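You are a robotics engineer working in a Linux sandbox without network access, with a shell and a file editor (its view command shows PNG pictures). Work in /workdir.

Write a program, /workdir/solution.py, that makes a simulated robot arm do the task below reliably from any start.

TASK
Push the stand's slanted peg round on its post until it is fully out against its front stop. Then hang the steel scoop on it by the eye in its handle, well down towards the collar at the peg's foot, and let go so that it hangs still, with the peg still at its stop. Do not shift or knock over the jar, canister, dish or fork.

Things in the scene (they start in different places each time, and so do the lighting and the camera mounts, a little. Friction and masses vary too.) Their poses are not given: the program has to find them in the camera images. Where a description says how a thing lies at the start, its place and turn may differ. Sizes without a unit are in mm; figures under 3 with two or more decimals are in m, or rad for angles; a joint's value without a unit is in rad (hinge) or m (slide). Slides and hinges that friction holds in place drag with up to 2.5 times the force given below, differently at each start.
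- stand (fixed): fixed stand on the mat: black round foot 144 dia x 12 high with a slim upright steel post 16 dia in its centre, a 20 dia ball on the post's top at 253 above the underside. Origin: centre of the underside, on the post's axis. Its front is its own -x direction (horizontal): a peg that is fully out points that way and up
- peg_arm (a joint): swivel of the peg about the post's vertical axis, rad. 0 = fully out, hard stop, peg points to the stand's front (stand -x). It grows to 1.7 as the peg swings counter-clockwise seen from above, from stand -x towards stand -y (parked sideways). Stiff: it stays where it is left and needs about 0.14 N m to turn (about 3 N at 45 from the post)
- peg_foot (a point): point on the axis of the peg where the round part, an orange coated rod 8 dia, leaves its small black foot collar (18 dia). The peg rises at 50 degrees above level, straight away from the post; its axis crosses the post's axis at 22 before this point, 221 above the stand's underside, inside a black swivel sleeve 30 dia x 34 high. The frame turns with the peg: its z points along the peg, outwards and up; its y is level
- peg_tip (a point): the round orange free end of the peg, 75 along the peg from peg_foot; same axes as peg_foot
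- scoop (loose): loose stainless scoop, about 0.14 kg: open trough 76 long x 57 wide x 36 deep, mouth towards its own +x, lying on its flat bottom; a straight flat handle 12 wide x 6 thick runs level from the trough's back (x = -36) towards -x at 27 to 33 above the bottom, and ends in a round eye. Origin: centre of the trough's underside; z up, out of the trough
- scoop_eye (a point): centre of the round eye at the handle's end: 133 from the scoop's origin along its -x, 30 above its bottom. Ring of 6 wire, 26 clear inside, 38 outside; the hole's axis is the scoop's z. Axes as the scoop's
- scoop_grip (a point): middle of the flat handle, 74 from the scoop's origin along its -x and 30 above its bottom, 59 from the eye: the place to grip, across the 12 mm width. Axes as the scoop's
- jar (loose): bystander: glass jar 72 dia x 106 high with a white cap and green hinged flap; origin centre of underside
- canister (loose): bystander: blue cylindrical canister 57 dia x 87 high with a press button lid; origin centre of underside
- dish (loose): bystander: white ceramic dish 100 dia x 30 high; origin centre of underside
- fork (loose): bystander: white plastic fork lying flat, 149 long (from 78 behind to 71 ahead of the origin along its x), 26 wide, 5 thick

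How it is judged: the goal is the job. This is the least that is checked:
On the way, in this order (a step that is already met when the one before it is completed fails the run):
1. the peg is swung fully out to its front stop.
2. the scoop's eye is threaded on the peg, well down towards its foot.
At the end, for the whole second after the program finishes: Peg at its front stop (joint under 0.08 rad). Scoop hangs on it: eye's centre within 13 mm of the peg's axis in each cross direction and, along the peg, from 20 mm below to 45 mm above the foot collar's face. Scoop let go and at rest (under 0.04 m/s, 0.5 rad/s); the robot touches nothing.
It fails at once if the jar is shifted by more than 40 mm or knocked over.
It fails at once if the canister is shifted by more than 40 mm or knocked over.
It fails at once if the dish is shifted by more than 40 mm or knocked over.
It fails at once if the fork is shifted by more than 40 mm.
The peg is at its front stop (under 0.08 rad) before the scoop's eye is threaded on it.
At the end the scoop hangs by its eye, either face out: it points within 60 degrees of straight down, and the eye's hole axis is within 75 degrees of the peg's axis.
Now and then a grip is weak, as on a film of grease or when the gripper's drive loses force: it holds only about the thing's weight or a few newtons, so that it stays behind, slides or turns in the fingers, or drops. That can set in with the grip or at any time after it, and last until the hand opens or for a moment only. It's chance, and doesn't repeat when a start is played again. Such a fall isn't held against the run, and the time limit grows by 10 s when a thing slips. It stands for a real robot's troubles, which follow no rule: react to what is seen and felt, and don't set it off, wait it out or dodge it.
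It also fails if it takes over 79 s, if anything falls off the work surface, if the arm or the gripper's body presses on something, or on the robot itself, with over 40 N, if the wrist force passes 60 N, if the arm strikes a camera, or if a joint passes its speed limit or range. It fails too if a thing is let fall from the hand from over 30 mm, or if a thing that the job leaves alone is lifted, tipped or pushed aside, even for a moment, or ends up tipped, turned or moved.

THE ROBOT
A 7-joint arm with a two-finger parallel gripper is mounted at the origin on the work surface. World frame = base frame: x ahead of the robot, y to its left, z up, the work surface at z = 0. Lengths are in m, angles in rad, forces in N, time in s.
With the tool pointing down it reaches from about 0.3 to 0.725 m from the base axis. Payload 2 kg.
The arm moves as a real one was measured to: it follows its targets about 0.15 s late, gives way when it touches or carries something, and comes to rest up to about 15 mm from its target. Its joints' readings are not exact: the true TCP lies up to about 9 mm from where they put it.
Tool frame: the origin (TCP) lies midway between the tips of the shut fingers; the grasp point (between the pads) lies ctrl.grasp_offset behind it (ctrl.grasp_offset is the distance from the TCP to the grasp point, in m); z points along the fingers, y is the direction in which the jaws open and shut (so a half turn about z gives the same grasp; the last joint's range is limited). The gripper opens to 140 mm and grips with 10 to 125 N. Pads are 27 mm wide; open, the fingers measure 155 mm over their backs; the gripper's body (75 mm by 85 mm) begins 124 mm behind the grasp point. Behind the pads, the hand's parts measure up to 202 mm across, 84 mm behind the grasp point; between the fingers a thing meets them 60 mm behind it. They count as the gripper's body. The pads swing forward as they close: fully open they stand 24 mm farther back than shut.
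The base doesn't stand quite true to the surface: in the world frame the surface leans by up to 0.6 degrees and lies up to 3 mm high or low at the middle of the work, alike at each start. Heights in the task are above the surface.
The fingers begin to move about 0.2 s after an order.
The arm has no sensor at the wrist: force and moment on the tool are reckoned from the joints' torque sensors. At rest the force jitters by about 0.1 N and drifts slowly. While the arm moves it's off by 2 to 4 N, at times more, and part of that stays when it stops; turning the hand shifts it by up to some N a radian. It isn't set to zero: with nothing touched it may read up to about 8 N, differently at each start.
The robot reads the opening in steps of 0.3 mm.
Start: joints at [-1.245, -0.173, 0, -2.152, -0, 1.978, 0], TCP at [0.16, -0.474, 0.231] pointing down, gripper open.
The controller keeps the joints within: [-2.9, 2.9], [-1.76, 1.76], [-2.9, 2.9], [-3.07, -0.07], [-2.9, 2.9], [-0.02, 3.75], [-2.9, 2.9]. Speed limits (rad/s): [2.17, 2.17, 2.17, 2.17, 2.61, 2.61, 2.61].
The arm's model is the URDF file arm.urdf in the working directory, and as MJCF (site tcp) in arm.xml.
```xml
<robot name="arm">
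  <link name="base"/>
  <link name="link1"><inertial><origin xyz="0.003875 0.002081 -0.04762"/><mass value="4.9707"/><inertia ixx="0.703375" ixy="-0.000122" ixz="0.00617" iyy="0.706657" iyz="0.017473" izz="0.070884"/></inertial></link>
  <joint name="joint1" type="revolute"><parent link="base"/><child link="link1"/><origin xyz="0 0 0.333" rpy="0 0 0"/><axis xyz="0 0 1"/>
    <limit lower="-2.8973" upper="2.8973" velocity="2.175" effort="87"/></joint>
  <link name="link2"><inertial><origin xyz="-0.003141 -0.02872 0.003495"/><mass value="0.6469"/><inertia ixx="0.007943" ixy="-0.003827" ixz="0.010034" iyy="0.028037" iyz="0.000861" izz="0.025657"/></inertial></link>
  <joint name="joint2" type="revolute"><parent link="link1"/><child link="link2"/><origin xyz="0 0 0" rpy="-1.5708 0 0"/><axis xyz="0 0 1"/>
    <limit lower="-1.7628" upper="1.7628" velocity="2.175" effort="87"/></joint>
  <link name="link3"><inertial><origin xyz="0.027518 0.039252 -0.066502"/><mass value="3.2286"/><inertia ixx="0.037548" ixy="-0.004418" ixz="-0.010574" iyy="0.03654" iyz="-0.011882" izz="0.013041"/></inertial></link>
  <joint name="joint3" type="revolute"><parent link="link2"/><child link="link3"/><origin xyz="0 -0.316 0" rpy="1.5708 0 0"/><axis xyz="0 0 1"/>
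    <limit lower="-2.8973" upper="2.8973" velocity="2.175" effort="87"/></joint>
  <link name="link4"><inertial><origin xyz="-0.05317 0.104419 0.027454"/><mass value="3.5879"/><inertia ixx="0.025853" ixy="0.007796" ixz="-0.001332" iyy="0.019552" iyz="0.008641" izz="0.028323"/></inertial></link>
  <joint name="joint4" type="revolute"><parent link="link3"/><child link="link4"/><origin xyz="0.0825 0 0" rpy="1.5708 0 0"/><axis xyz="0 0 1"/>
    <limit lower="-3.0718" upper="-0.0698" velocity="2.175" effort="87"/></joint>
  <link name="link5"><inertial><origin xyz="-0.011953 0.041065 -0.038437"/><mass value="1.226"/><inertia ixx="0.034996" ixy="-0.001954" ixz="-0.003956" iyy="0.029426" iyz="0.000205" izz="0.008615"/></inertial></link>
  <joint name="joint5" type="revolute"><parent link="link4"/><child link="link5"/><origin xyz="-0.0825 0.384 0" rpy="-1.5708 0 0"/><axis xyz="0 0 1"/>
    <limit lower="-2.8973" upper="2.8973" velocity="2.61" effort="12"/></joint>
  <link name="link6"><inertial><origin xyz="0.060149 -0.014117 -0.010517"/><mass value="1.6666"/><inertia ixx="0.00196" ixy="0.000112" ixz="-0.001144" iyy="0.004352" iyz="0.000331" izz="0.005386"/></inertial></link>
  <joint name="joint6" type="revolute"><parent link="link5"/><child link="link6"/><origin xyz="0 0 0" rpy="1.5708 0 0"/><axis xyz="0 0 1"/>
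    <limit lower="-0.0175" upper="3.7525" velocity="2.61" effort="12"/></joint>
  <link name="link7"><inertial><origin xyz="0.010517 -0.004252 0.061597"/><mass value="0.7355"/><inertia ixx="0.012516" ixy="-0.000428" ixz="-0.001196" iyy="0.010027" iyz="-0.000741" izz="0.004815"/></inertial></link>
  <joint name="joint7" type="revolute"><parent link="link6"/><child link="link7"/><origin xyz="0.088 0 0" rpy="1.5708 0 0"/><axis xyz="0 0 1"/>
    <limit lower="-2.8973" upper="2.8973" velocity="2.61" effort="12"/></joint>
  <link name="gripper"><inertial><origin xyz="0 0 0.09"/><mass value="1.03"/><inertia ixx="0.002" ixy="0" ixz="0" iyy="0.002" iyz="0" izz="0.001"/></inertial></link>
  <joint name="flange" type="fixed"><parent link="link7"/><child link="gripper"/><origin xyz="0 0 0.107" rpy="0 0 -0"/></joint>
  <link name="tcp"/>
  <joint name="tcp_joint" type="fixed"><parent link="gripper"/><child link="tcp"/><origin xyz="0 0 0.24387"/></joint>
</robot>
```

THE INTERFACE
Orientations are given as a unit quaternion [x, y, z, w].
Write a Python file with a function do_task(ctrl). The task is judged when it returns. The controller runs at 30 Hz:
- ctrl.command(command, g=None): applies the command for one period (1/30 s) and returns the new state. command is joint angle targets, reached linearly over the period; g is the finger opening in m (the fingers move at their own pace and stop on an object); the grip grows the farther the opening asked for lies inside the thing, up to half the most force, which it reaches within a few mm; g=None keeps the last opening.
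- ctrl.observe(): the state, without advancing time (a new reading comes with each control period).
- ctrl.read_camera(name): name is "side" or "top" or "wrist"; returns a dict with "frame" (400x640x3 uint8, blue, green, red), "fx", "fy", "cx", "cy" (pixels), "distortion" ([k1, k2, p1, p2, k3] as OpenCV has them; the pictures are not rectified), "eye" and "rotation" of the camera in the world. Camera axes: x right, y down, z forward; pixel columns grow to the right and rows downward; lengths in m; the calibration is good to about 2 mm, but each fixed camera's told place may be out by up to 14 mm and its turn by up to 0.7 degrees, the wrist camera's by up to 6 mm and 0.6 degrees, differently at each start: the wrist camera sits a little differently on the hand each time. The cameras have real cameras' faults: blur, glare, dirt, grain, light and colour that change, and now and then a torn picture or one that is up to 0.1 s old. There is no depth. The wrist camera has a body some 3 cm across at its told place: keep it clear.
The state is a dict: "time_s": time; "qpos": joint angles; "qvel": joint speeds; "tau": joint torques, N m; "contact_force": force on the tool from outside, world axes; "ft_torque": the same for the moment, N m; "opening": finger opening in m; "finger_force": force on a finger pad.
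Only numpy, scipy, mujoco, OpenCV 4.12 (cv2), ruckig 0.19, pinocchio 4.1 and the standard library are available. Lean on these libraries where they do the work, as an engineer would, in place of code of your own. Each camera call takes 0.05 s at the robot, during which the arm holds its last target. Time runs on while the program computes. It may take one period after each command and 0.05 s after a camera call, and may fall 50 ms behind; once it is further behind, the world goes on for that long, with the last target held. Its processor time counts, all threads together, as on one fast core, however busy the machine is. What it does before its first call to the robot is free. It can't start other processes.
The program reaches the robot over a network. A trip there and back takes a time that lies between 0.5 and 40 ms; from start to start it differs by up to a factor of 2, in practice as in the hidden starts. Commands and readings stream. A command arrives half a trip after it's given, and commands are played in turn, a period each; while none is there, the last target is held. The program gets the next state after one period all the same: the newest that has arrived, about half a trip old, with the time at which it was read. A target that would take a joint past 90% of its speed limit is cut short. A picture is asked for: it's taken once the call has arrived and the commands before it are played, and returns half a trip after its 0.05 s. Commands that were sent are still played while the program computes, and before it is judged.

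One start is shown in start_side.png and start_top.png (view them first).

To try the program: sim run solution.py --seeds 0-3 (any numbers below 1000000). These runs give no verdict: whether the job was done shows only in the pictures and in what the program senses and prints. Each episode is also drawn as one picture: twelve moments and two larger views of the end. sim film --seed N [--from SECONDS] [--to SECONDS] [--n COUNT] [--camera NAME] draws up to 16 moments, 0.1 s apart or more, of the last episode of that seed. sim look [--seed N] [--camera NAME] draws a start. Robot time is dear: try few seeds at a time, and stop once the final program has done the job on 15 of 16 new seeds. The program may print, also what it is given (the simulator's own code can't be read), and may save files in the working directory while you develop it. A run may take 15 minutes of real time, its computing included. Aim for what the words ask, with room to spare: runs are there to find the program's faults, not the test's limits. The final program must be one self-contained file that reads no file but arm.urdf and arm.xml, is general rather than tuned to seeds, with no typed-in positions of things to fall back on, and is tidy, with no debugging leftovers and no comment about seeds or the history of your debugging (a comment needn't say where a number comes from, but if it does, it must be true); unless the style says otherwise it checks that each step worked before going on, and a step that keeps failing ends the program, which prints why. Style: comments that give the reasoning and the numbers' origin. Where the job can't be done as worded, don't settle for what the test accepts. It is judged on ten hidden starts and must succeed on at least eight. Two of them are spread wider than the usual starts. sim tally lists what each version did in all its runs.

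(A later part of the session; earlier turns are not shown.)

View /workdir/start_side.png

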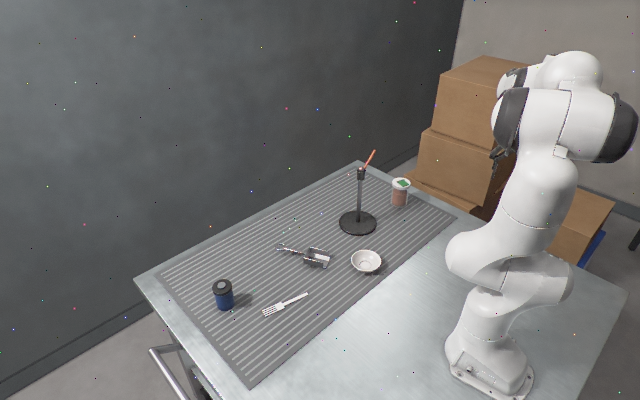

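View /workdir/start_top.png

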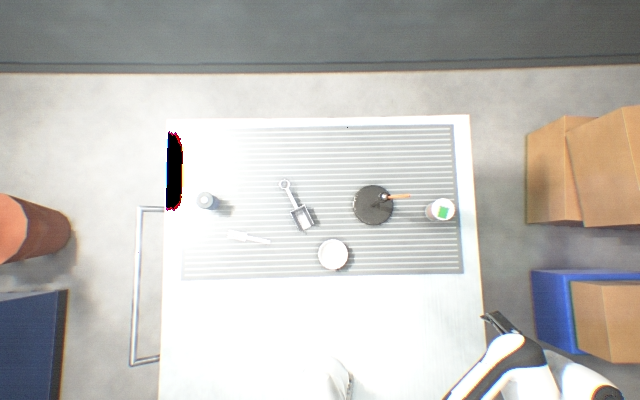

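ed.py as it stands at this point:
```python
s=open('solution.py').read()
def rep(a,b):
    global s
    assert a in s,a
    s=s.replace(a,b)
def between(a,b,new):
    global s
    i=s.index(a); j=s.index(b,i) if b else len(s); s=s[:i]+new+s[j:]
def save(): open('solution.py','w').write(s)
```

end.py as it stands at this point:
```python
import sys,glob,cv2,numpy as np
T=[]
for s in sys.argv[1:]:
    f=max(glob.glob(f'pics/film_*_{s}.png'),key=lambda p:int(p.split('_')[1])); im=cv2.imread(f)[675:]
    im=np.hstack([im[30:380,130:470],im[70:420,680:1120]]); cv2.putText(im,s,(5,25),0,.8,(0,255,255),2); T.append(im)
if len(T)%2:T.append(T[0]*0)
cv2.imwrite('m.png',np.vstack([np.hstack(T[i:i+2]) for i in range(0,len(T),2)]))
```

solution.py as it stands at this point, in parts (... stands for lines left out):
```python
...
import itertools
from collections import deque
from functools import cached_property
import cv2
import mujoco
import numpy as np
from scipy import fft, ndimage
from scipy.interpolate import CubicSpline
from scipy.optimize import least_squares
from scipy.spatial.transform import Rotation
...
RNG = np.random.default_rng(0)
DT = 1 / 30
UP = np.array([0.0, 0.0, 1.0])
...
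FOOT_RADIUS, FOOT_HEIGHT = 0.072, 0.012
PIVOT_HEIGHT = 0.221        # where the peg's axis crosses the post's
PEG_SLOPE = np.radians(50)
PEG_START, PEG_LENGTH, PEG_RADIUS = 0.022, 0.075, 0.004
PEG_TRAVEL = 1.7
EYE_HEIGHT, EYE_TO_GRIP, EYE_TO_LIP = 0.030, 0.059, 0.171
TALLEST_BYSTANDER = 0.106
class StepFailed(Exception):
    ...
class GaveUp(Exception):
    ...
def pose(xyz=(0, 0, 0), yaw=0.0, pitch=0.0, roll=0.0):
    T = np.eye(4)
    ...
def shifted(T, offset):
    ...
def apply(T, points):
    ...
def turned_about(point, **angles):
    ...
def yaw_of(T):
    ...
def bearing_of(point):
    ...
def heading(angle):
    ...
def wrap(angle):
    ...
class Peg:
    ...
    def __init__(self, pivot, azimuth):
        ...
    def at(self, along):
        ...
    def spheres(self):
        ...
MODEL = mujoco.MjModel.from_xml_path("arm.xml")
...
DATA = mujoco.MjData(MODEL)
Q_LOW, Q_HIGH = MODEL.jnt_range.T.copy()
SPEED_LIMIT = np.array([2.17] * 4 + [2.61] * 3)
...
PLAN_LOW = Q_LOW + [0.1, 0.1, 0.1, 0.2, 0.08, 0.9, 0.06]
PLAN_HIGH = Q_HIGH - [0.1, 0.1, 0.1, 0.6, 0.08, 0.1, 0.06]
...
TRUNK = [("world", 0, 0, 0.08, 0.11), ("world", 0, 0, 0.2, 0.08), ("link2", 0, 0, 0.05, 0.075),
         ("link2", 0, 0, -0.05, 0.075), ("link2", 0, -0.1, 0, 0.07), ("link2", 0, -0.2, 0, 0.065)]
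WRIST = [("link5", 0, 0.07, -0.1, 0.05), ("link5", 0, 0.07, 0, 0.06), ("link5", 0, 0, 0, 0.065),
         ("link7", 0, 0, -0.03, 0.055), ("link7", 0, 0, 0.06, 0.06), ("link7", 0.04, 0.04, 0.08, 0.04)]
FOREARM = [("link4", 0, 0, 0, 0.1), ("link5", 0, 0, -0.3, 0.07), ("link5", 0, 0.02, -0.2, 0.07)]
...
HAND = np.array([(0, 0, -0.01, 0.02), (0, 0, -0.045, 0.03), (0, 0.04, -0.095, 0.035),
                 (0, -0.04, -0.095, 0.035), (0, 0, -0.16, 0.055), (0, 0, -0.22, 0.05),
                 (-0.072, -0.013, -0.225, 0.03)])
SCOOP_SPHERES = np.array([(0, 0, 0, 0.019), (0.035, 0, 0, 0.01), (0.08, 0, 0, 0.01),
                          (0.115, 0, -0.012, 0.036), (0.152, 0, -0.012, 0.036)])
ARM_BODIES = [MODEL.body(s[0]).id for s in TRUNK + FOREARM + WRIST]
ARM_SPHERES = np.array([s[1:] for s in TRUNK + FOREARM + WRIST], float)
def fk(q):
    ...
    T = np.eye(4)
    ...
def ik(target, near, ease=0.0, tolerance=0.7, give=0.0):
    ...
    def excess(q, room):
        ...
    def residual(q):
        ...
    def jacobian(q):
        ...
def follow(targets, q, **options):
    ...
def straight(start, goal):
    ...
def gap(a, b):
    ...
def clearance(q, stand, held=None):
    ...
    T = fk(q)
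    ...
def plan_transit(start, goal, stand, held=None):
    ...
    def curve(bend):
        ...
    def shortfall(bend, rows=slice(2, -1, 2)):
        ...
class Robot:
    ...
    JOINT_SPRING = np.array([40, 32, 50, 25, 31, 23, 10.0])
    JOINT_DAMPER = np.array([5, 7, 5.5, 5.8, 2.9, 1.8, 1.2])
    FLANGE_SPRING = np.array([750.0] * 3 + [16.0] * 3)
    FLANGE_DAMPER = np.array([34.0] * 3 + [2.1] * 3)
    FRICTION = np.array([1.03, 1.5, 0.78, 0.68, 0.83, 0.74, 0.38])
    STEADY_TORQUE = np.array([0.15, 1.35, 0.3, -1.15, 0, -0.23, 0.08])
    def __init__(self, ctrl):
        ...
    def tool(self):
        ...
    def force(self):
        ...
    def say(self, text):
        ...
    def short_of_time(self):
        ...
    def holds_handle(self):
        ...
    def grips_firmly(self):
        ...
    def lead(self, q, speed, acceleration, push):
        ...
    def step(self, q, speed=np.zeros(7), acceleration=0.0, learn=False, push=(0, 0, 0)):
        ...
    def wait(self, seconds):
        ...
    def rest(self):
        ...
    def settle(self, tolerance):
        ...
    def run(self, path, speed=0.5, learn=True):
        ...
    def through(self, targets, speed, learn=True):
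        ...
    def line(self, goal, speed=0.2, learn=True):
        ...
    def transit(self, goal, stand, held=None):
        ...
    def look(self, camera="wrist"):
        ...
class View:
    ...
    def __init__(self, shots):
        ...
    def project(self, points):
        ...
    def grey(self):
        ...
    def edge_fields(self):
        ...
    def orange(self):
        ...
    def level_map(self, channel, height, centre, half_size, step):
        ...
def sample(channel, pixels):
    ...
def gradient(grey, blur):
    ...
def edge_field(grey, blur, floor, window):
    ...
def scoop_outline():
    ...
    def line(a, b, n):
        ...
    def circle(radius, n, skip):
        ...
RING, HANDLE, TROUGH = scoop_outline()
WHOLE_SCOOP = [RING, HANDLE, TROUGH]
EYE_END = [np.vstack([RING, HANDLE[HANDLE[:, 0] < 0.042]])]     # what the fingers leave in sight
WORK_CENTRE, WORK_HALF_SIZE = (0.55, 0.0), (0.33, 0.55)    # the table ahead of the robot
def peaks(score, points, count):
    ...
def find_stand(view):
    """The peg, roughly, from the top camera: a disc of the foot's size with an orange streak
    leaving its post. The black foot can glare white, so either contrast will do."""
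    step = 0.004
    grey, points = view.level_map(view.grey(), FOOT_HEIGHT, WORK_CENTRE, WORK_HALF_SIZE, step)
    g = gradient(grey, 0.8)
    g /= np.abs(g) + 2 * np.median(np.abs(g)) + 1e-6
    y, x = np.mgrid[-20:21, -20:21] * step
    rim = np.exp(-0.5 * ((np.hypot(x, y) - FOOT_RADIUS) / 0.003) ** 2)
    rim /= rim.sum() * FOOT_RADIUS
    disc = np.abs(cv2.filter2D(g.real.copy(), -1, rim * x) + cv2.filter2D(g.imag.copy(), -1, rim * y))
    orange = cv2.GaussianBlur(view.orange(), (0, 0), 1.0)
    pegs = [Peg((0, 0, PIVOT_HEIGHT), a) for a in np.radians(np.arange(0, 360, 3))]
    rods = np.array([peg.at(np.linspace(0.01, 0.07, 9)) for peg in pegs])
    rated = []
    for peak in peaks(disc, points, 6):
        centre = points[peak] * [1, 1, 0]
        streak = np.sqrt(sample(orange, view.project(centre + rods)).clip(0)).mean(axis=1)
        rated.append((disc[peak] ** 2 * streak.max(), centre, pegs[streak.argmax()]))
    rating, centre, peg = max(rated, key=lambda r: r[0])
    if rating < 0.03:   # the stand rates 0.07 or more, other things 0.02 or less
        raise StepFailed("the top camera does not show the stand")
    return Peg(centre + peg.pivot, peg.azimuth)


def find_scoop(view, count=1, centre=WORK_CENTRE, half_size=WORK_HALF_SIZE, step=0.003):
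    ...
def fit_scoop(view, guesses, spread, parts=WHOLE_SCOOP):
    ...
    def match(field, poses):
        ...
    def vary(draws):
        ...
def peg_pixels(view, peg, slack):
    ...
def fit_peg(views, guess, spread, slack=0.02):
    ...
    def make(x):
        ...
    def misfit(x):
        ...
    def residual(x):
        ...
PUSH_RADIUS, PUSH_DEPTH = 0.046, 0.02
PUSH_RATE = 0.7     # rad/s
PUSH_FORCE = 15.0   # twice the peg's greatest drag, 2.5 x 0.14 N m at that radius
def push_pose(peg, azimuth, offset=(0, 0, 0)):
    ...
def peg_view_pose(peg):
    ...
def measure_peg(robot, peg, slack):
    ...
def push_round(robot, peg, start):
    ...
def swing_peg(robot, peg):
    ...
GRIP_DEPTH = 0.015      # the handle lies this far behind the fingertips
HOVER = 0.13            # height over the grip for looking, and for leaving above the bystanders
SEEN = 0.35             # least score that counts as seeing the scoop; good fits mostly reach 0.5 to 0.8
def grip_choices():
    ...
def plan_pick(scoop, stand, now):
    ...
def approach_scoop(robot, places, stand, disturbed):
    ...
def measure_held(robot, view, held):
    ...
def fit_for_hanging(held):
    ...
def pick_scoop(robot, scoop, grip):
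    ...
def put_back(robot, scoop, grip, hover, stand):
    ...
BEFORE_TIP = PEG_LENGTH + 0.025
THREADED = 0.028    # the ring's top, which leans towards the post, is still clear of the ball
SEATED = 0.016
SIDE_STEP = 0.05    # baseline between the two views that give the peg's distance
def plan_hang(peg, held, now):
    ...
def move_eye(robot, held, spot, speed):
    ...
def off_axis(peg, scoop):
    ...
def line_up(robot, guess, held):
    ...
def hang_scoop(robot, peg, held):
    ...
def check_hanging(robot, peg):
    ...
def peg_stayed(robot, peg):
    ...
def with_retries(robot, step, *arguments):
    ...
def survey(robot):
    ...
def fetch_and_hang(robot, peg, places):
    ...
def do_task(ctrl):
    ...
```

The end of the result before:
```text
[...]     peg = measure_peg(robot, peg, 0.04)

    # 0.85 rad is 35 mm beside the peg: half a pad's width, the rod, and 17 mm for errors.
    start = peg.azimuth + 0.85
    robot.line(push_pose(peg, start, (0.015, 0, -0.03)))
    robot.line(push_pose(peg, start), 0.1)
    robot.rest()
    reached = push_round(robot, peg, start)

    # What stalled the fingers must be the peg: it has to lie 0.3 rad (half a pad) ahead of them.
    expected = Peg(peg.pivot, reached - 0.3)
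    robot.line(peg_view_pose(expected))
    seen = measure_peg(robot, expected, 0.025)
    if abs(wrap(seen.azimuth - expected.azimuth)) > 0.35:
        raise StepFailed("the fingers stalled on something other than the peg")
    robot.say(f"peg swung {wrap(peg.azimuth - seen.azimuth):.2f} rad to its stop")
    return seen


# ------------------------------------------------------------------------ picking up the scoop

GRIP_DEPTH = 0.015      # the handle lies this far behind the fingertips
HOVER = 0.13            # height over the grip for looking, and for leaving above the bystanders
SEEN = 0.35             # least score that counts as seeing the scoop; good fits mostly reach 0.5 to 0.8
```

```bash
cd /workdir; python3 - <<'E'
from ed import *
rep("if rating < 0.03:   # the stand rates 0.07 or more, other things 0.02 or less","if rating < 0.015:  # the stand usually rates 0.07 or more, and the wrist camera checks it")
save()
E
sim run solution.py --seeds 0,200-206; python3 end.py 0 200 201 202 203 204 205 206
```

View /workdir/m.png

```text
seed 0: ran (34.13 s, 0.8 s of it while the program computed)
  peaks (forces smoothed over 0.04 s; joint_speed as a share of its limit): {'wrist_N': 22.16, 'joint_speed': 0.65}
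  printed:
     11.1 s: peg swung 1.20 rad to its stop
     17.1 s: scoop lifted
     27.0 s: eye threaded
     30.3 s: scoop hangs still, its eye -2 mm from the collar
     32.8 s: done
seed 200: ran (33.88 s, 1.02 s of it while the program computed)
  peaks (forces smoothed over 0.04 s; joint_speed as a share of its limit): {'wrist_N': 20.94, 'joint_speed': 0.65}
  printed:
     11.4 s: peg swung 1.18 rad to its stop
     17.2 s: scoop lifted
     26.8 s: eye threaded
     30.0 s: scoop hangs still, its eye -2 mm from the collar
     32.6 s: done
seed 201: ran (31.72 s, 0.74 s of it while the program computed)
  peaks (forces smoothed over 0.04 s; joint_speed as a share of its limit): {'wrist_N': 21.32, 'joint_speed': 0.64}
  printed:
     10.9 s: peg swung 1.03 rad to its stop
     16.5 s: scoop lifted
     24.4 s: eye threaded
     27.9 s: scoop hangs still, its eye 6 mm from the collar
     30.4 s: done
seed 202: ran (35.58 s, 0.68 s of it while the program computed)
  peaks (forces smoothed over 0.04 s; joint_speed as a share of its limit): {'wrist_N': 24.68, 'joint_speed': 0.65}
  printed:
     10.4 s: peg swung 0.81 rad to its stop
     16.5 s: the grip did not hold
     21.2 s: scoop lifted
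     28.2 s: eye threaded
     31.7 s: scoop hangs still, its eye 2 mm from the collar
     34.3 s: done
seed 203: ran (37.33 s, 1.38 s of it while the program computed)
  peaks (forces smoothed over 0.04 s; joint_speed as a share of its limit): {'wrist_N': 22.9, 'joint_speed': 0.65}
  printed:
     10.9 s: peg swung 0.99 rad to its stop
     20.7 s: scoop lifted
     29.9 s: eye threaded
     33.5 s: scoop hangs still, its eye 17 mm from the collar
     36.0 s: done
seed 204: ran (33.19 s, 0.81 s of it while the program computed)
  peaks (forces smoothed over 0.04 s; joint_speed as a share of its limit): {'wrist_N': 22.54, 'joint_speed': 0.65}
  printed:
     11.4 s: peg swung 1.06 rad to its stop
     17.2 s: scoop lifted
     26.0 s: eye threaded
     29.3 s: scoop hangs still, its eye 1 mm from the collar
     31.9 s: done
seed 205: ran (35.77 s, 0.73 s of it while the program computed)
  peaks (forces smoothed over 0.04 s; joint_speed as a share of its limit): {'wrist_N': 20.95, 'joint_speed': 0.65}
  printed:
     11.6 s: peg swung 1.29 rad to its stop
     22.2 s: scoop lifted
     28.6 s: eye threaded
     31.9 s: scoop hangs still, its eye -2 mm from the collar
     34.4 s: done
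seed 206: ran (33.87 s, 1.09 s of it while the program computed)
  peaks (forces smoothed over 0.04 s; joint_speed as a share of its limit): {'wrist_N': 23.97, 'joint_speed': 0.65}
  printed:
     11.4 s: peg swung 1.10 rad to its stop
     17.2 s: scoop lifted
     26.6 s: eye threaded
     30.0 s: scoop hangs still, its eye -2 mm from the collar
     32.5 s: done
seed 0 drawn, picture: /workdir/pics/film_69_0.png
seed 200 drawn, picture: /workdir/pics/film_69_200.png
seed 201 drawn, picture: /workdir/pics/film_69_201.png
seed 202 drawn, picture: /workdir/pics/film_69_202.png
seed 203 drawn, picture: /workdir/pics/film_69_203.png
seed 204 drawn, picture: /workdir/pics/film_69_204.png
seed 205 drawn, picture: /workdir/pics/film_69_205.png
seed 206 drawn, picture: /workdir/pics/film_69_206.png
8 run
```

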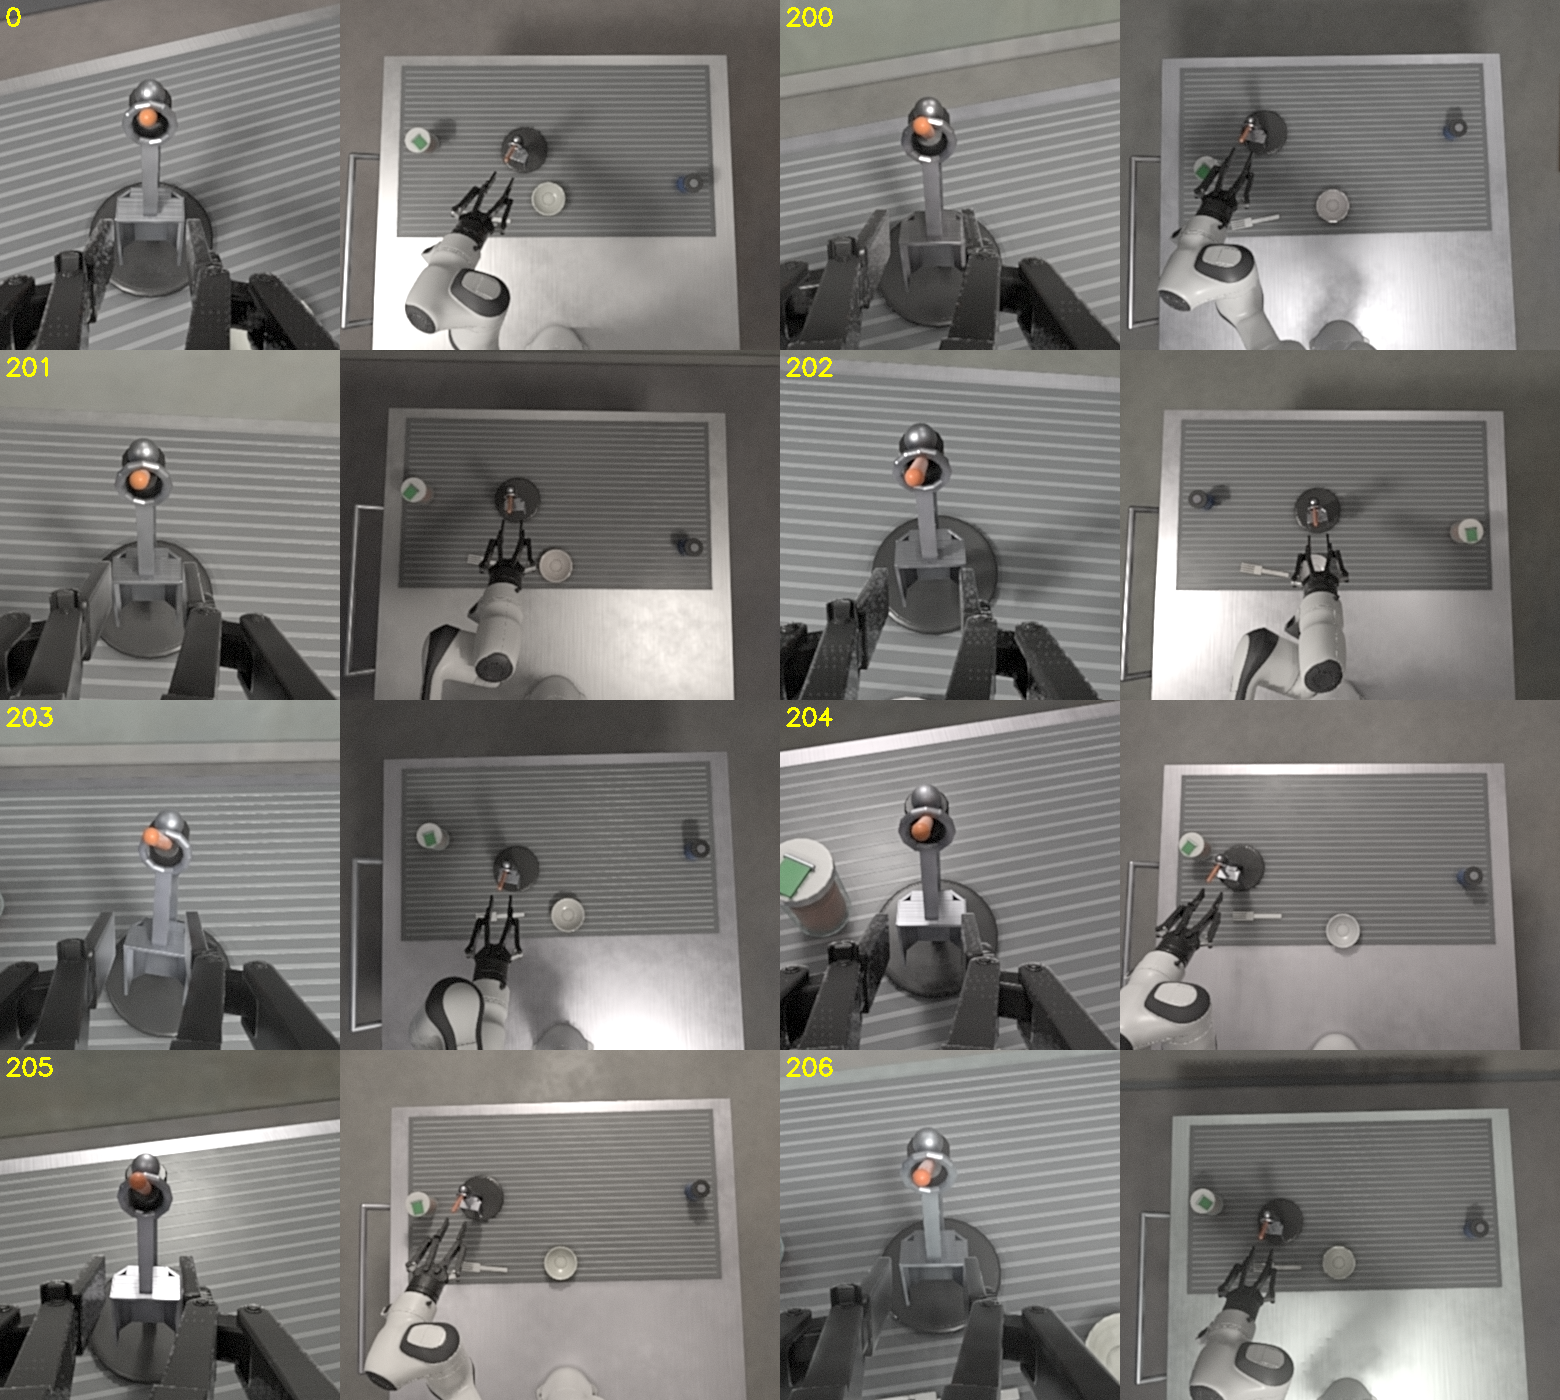

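```bash
cd /workdir; sim run solution.py --seeds 207-214 | grep -v drawn; python3 end.py 207 208 209 210 211 212 213 214
python3 - <<'E'
import glob,cv2,numpy as np
T=[]
for s in [0]+list(range(200,215)):
    f=max(glob.glob(f'pics/film_*_{s}.png'),key=lambda p:int(p.split('_')[1])); im=cv2.imread(f)
    a=cv2.cvtColor(im[80:220,35:235],6); b=cv2.cvtColor(im[530:670,935:1135],6)
    t=cv2.resize(np.dstack([a,a,b]),None,fx=2,fy=2,interpolation=cv2.INTER_CUBIC); cv2.putText(t,str(s),(5,20),0,.7,(0,255,255),2); T.append(t)
cv2.imwrite('m2.png',np.vstack([np.hstack(T[i:i+4]) for i in range(0,16,4)]))
E
```

View /workdir/m.png

View /workdir/m2.png

```text
seed 207: ran (33.73 s, 0.78 s of it while the program computed)
  peaks (forces smoothed over 0.04 s; joint_speed as a share of its limit): {'wrist_N': 23.48, 'joint_speed': 0.64}
  printed:
     11.5 s: peg swung 1.18 rad to its stop
     17.6 s: scoop lifted
     26.6 s: eye threaded
     29.9 s: scoop hangs still, its eye 0 mm from the collar
     32.4 s: done
seed 208: ran (33.79 s, 0.63 s of it while the program computed)
  peaks (forces smoothed over 0.04 s; joint_speed as a share of its limit): {'wrist_N': 21.86, 'joint_speed': 0.65}
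  printed:
     11.6 s: peg swung 1.42 rad to its stop
     17.2 s: scoop lifted
     26.6 s: eye threaded
     29.9 s: scoop hangs still, its eye 5 mm from the collar
     32.5 s: done
seed 209: ran (31.85 s, 1.18 s of it while the program computed)
  peaks (forces smoothed over 0.04 s; joint_speed as a share of its limit): {'wrist_N': 22.47, 'joint_speed': 0.64}
  printed:
     10.9 s: peg swung 1.35 rad to its stop
     16.9 s: scoop lifted
     24.2 s: eye threaded
     27.9 s: scoop hangs still, its eye 5 mm from the collar
     30.5 s: done
seed 210: ran (34.04 s, 0.86 s of it while the program computed)
  peaks (forces smoothed over 0.04 s; joint_speed as a share of its limit): {'wrist_N': 23.37, 'joint_speed': 0.65}
  printed:
     10.1 s: peg swung 0.97 rad to its stop
     18.4 s: scoop lifted
     26.9 s: eye threaded
     30.2 s: scoop hangs still, its eye 1 mm from the collar
     32.7 s: done
seed 211: ran (31.95 s, 0.61 s of it while the program computed)
  peaks (forces smoothed over 0.04 s; joint_speed as a share of its limit): {'wrist_N': 20.61, 'joint_speed': 0.64}
  printed:
     10.7 s: peg swung 1.21 rad to its stop
     16.3 s: scoop lifted
     24.1 s: eye threaded
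     28.1 s: scoop hangs still, its eye 14 mm from the collar
     30.6 s: done
seed 212: ran (34.96 s, 1.12 s of it while the program computed)
  peaks (forces smoothed over 0.04 s; joint_speed as a share of its limit): {'wrist_N': 22.5, 'joint_speed': 0.65}
  printed:
     10.3 s: peg swung 0.92 rad to its stop
     18.8 s: scoop lifted
     27.5 s: eye threaded
     31.1 s: scoop hangs still, its eye 8 mm from the collar
     33.6 s: done
seed 213: ran (35.68 s, 0.92 s of it while the program computed)
  peaks (forces smoothed over 0.04 s; joint_speed as a share of its limit): {'wrist_N': 21.81, 'joint_speed': 0.65}
  printed:
     10.9 s: peg swung 1.48 rad to its stop
     19.5 s: scoop lifted
     27.8 s: eye threaded
     31.8 s: scoop hangs still, its eye 14 mm from the collar
     34.4 s: done
seed 214: ran (34.33 s, 0.82 s of it while the program computed)
  peaks (forces smoothed over 0.04 s; joint_speed as a share of its limit): {'wrist_N': 20.67, 'joint_speed': 0.66}
  printed:
     11.2 s: peg swung 1.34 rad to its stop
     19.7 s: scoop lifted
     27.3 s: eye threaded
     30.5 s: scoop hangs still, its eye 14 mm from the collar
     33.0 s: done
8 run
```

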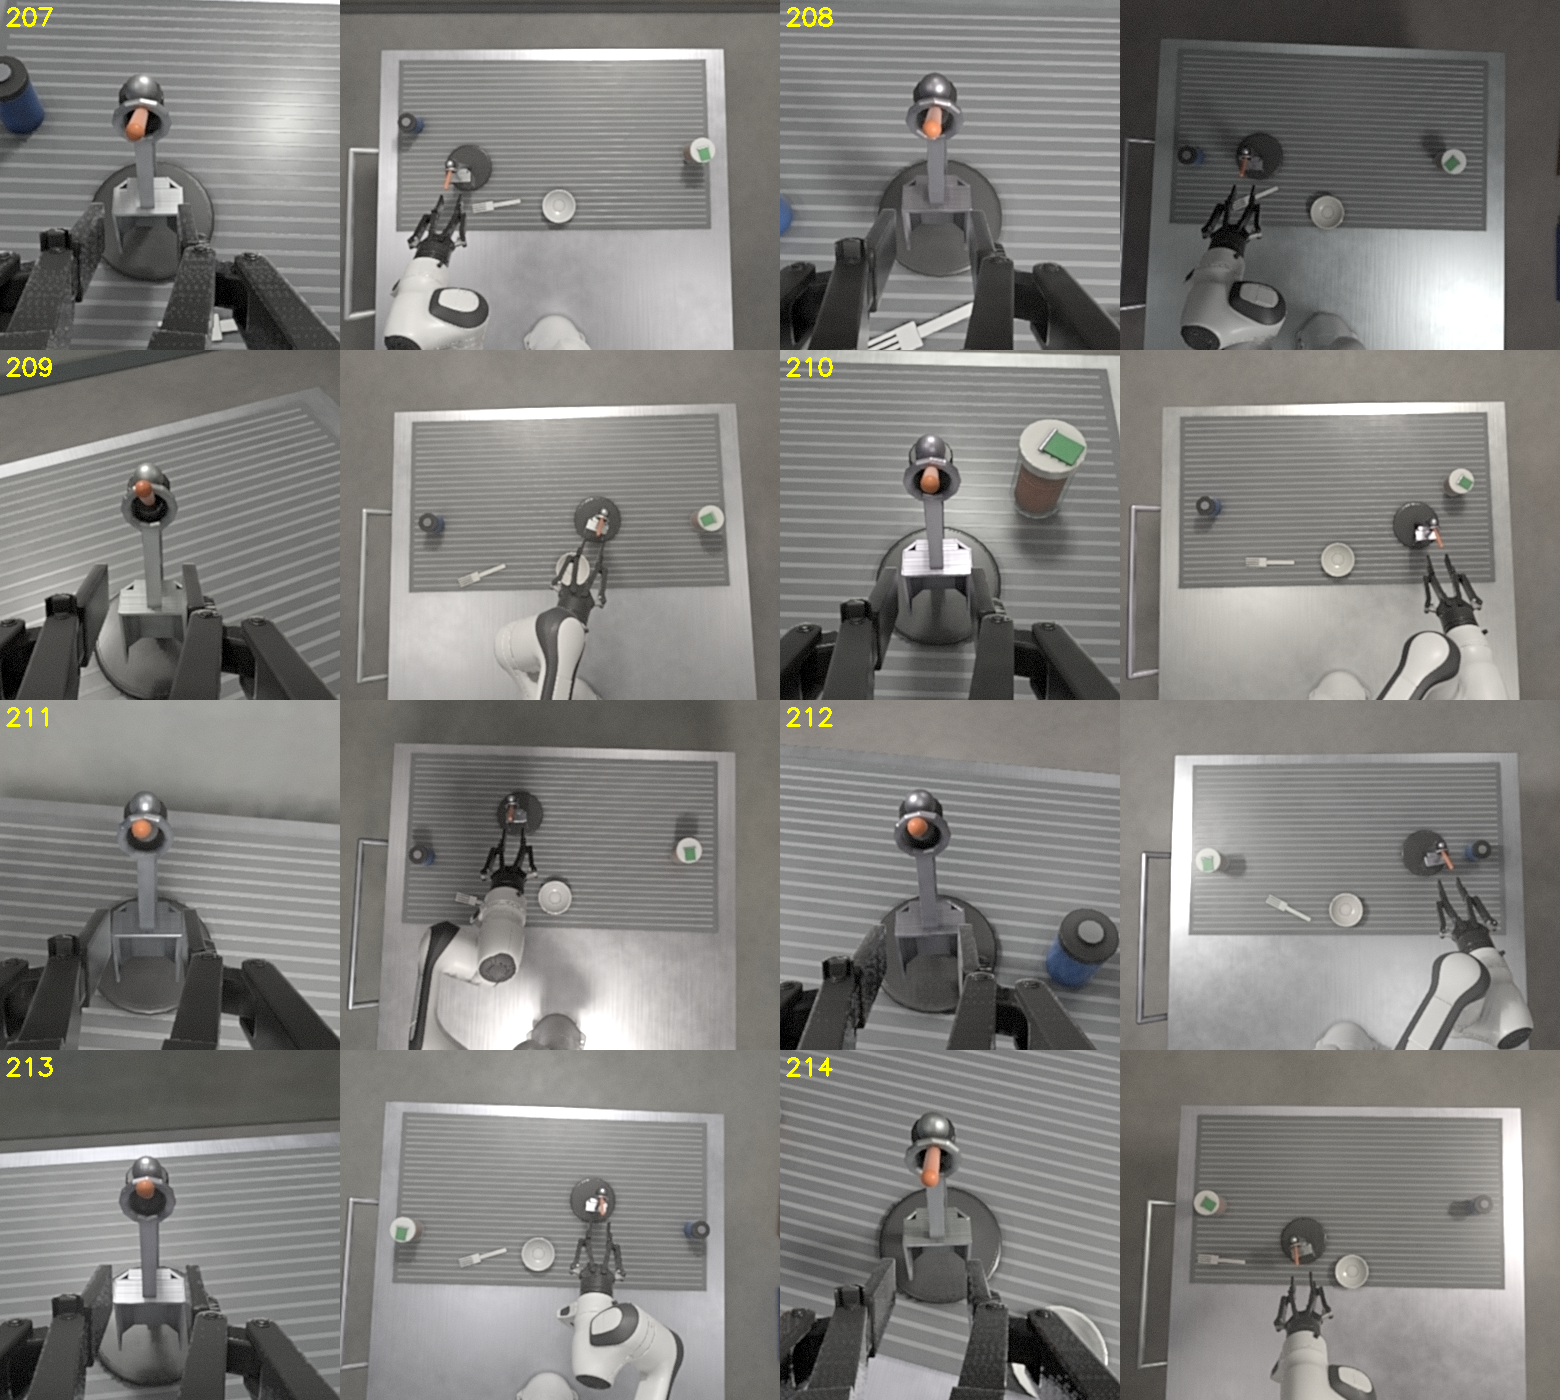

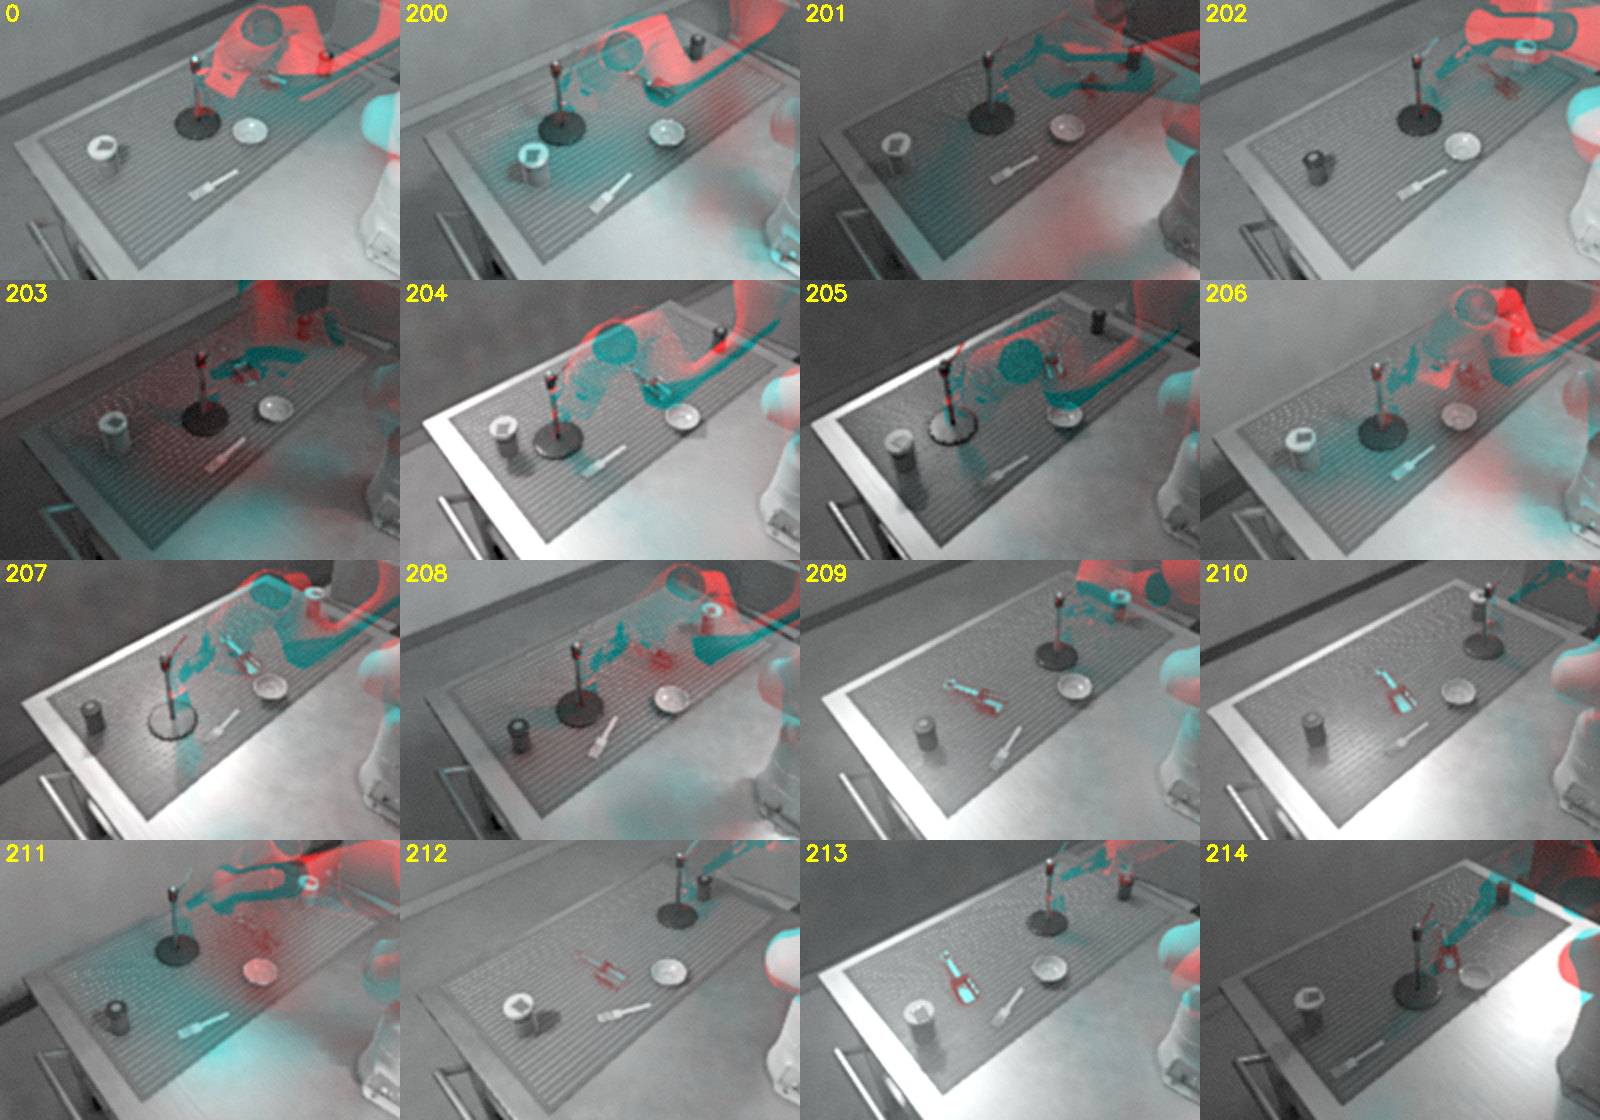

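```bash
cd /workdir; sim tally | cut -c1-220 | tail -40; grep -n -i "seed\|DBG\|print(" solution.py; wc -l solution.py
```

```text
versions 1-4: 34 runs
version 5, dev.py: 1 runs, on seeds 2; peak wrist force 19 N, highest fall 0 mm, largest shift of a thing to be left alone 0 mm
version 6, dev.py: 5 runs, on seeds 1-2,5,8,29; peak wrist force 31 N, highest fall 6 mm, largest shift of a thing to be left alone 0 mm
version 7, dev.py: 6 runs, on seeds 3,7,9,11,16,21; peak wrist force 22 N, highest fall 6 mm, largest shift of a thing to be left alone 0 mm
version 8, dev.py: 1 runs, on seeds 4; peak wrist force 24 N, highest fall 6 mm, largest shift of a thing to be left alone 0 mm
version 9, dev.py: 1 runs, on seeds 13; peak wrist force 22 N, highest fall 99 mm, largest shift of a thing to be left alone 0 mm
version 10, dev.py: 1 runs, on seeds 14; peak wrist force 24 N, highest fall 3 mm, largest shift of a thing to be left alone 0 mm
version 11, dev.py: 1 runs, on seeds 24; peak wrist force 24 N, highest fall 7 mm, largest shift of a thing to be left alone 0 mm
version 12, dev.py: 1 runs, on seeds 14; peak wrist force 24 N, highest fall 7 mm, largest shift of a thing to be left alone 0 mm
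version 13, dev.py: 1 runs, on seeds 24; peak wrist force 24 N, highest fall 0 mm, largest shift of a thing to be left alone 0 mm
version 14, dev.py: 1 runs, on seeds 32; peak wrist force 21 N, highest fall 28 mm, largest shift of a thing to be left alone 0 mm
version 15, dev.py: 8 runs, on seeds 100-107; peak wrist force 23 N, highest fall 9 mm, largest shift of a thing to be left alone 0 mm
version 16, solution.py as it stands: 16 runs, on seeds 0,200-214; peak wrist force 25 N, highest fall 10 mm, largest shift of a thing to be left alone 0 mm
271:        print(f"{self.state['time_s']:5.1f} s: {text}")
1048 solution.py
```

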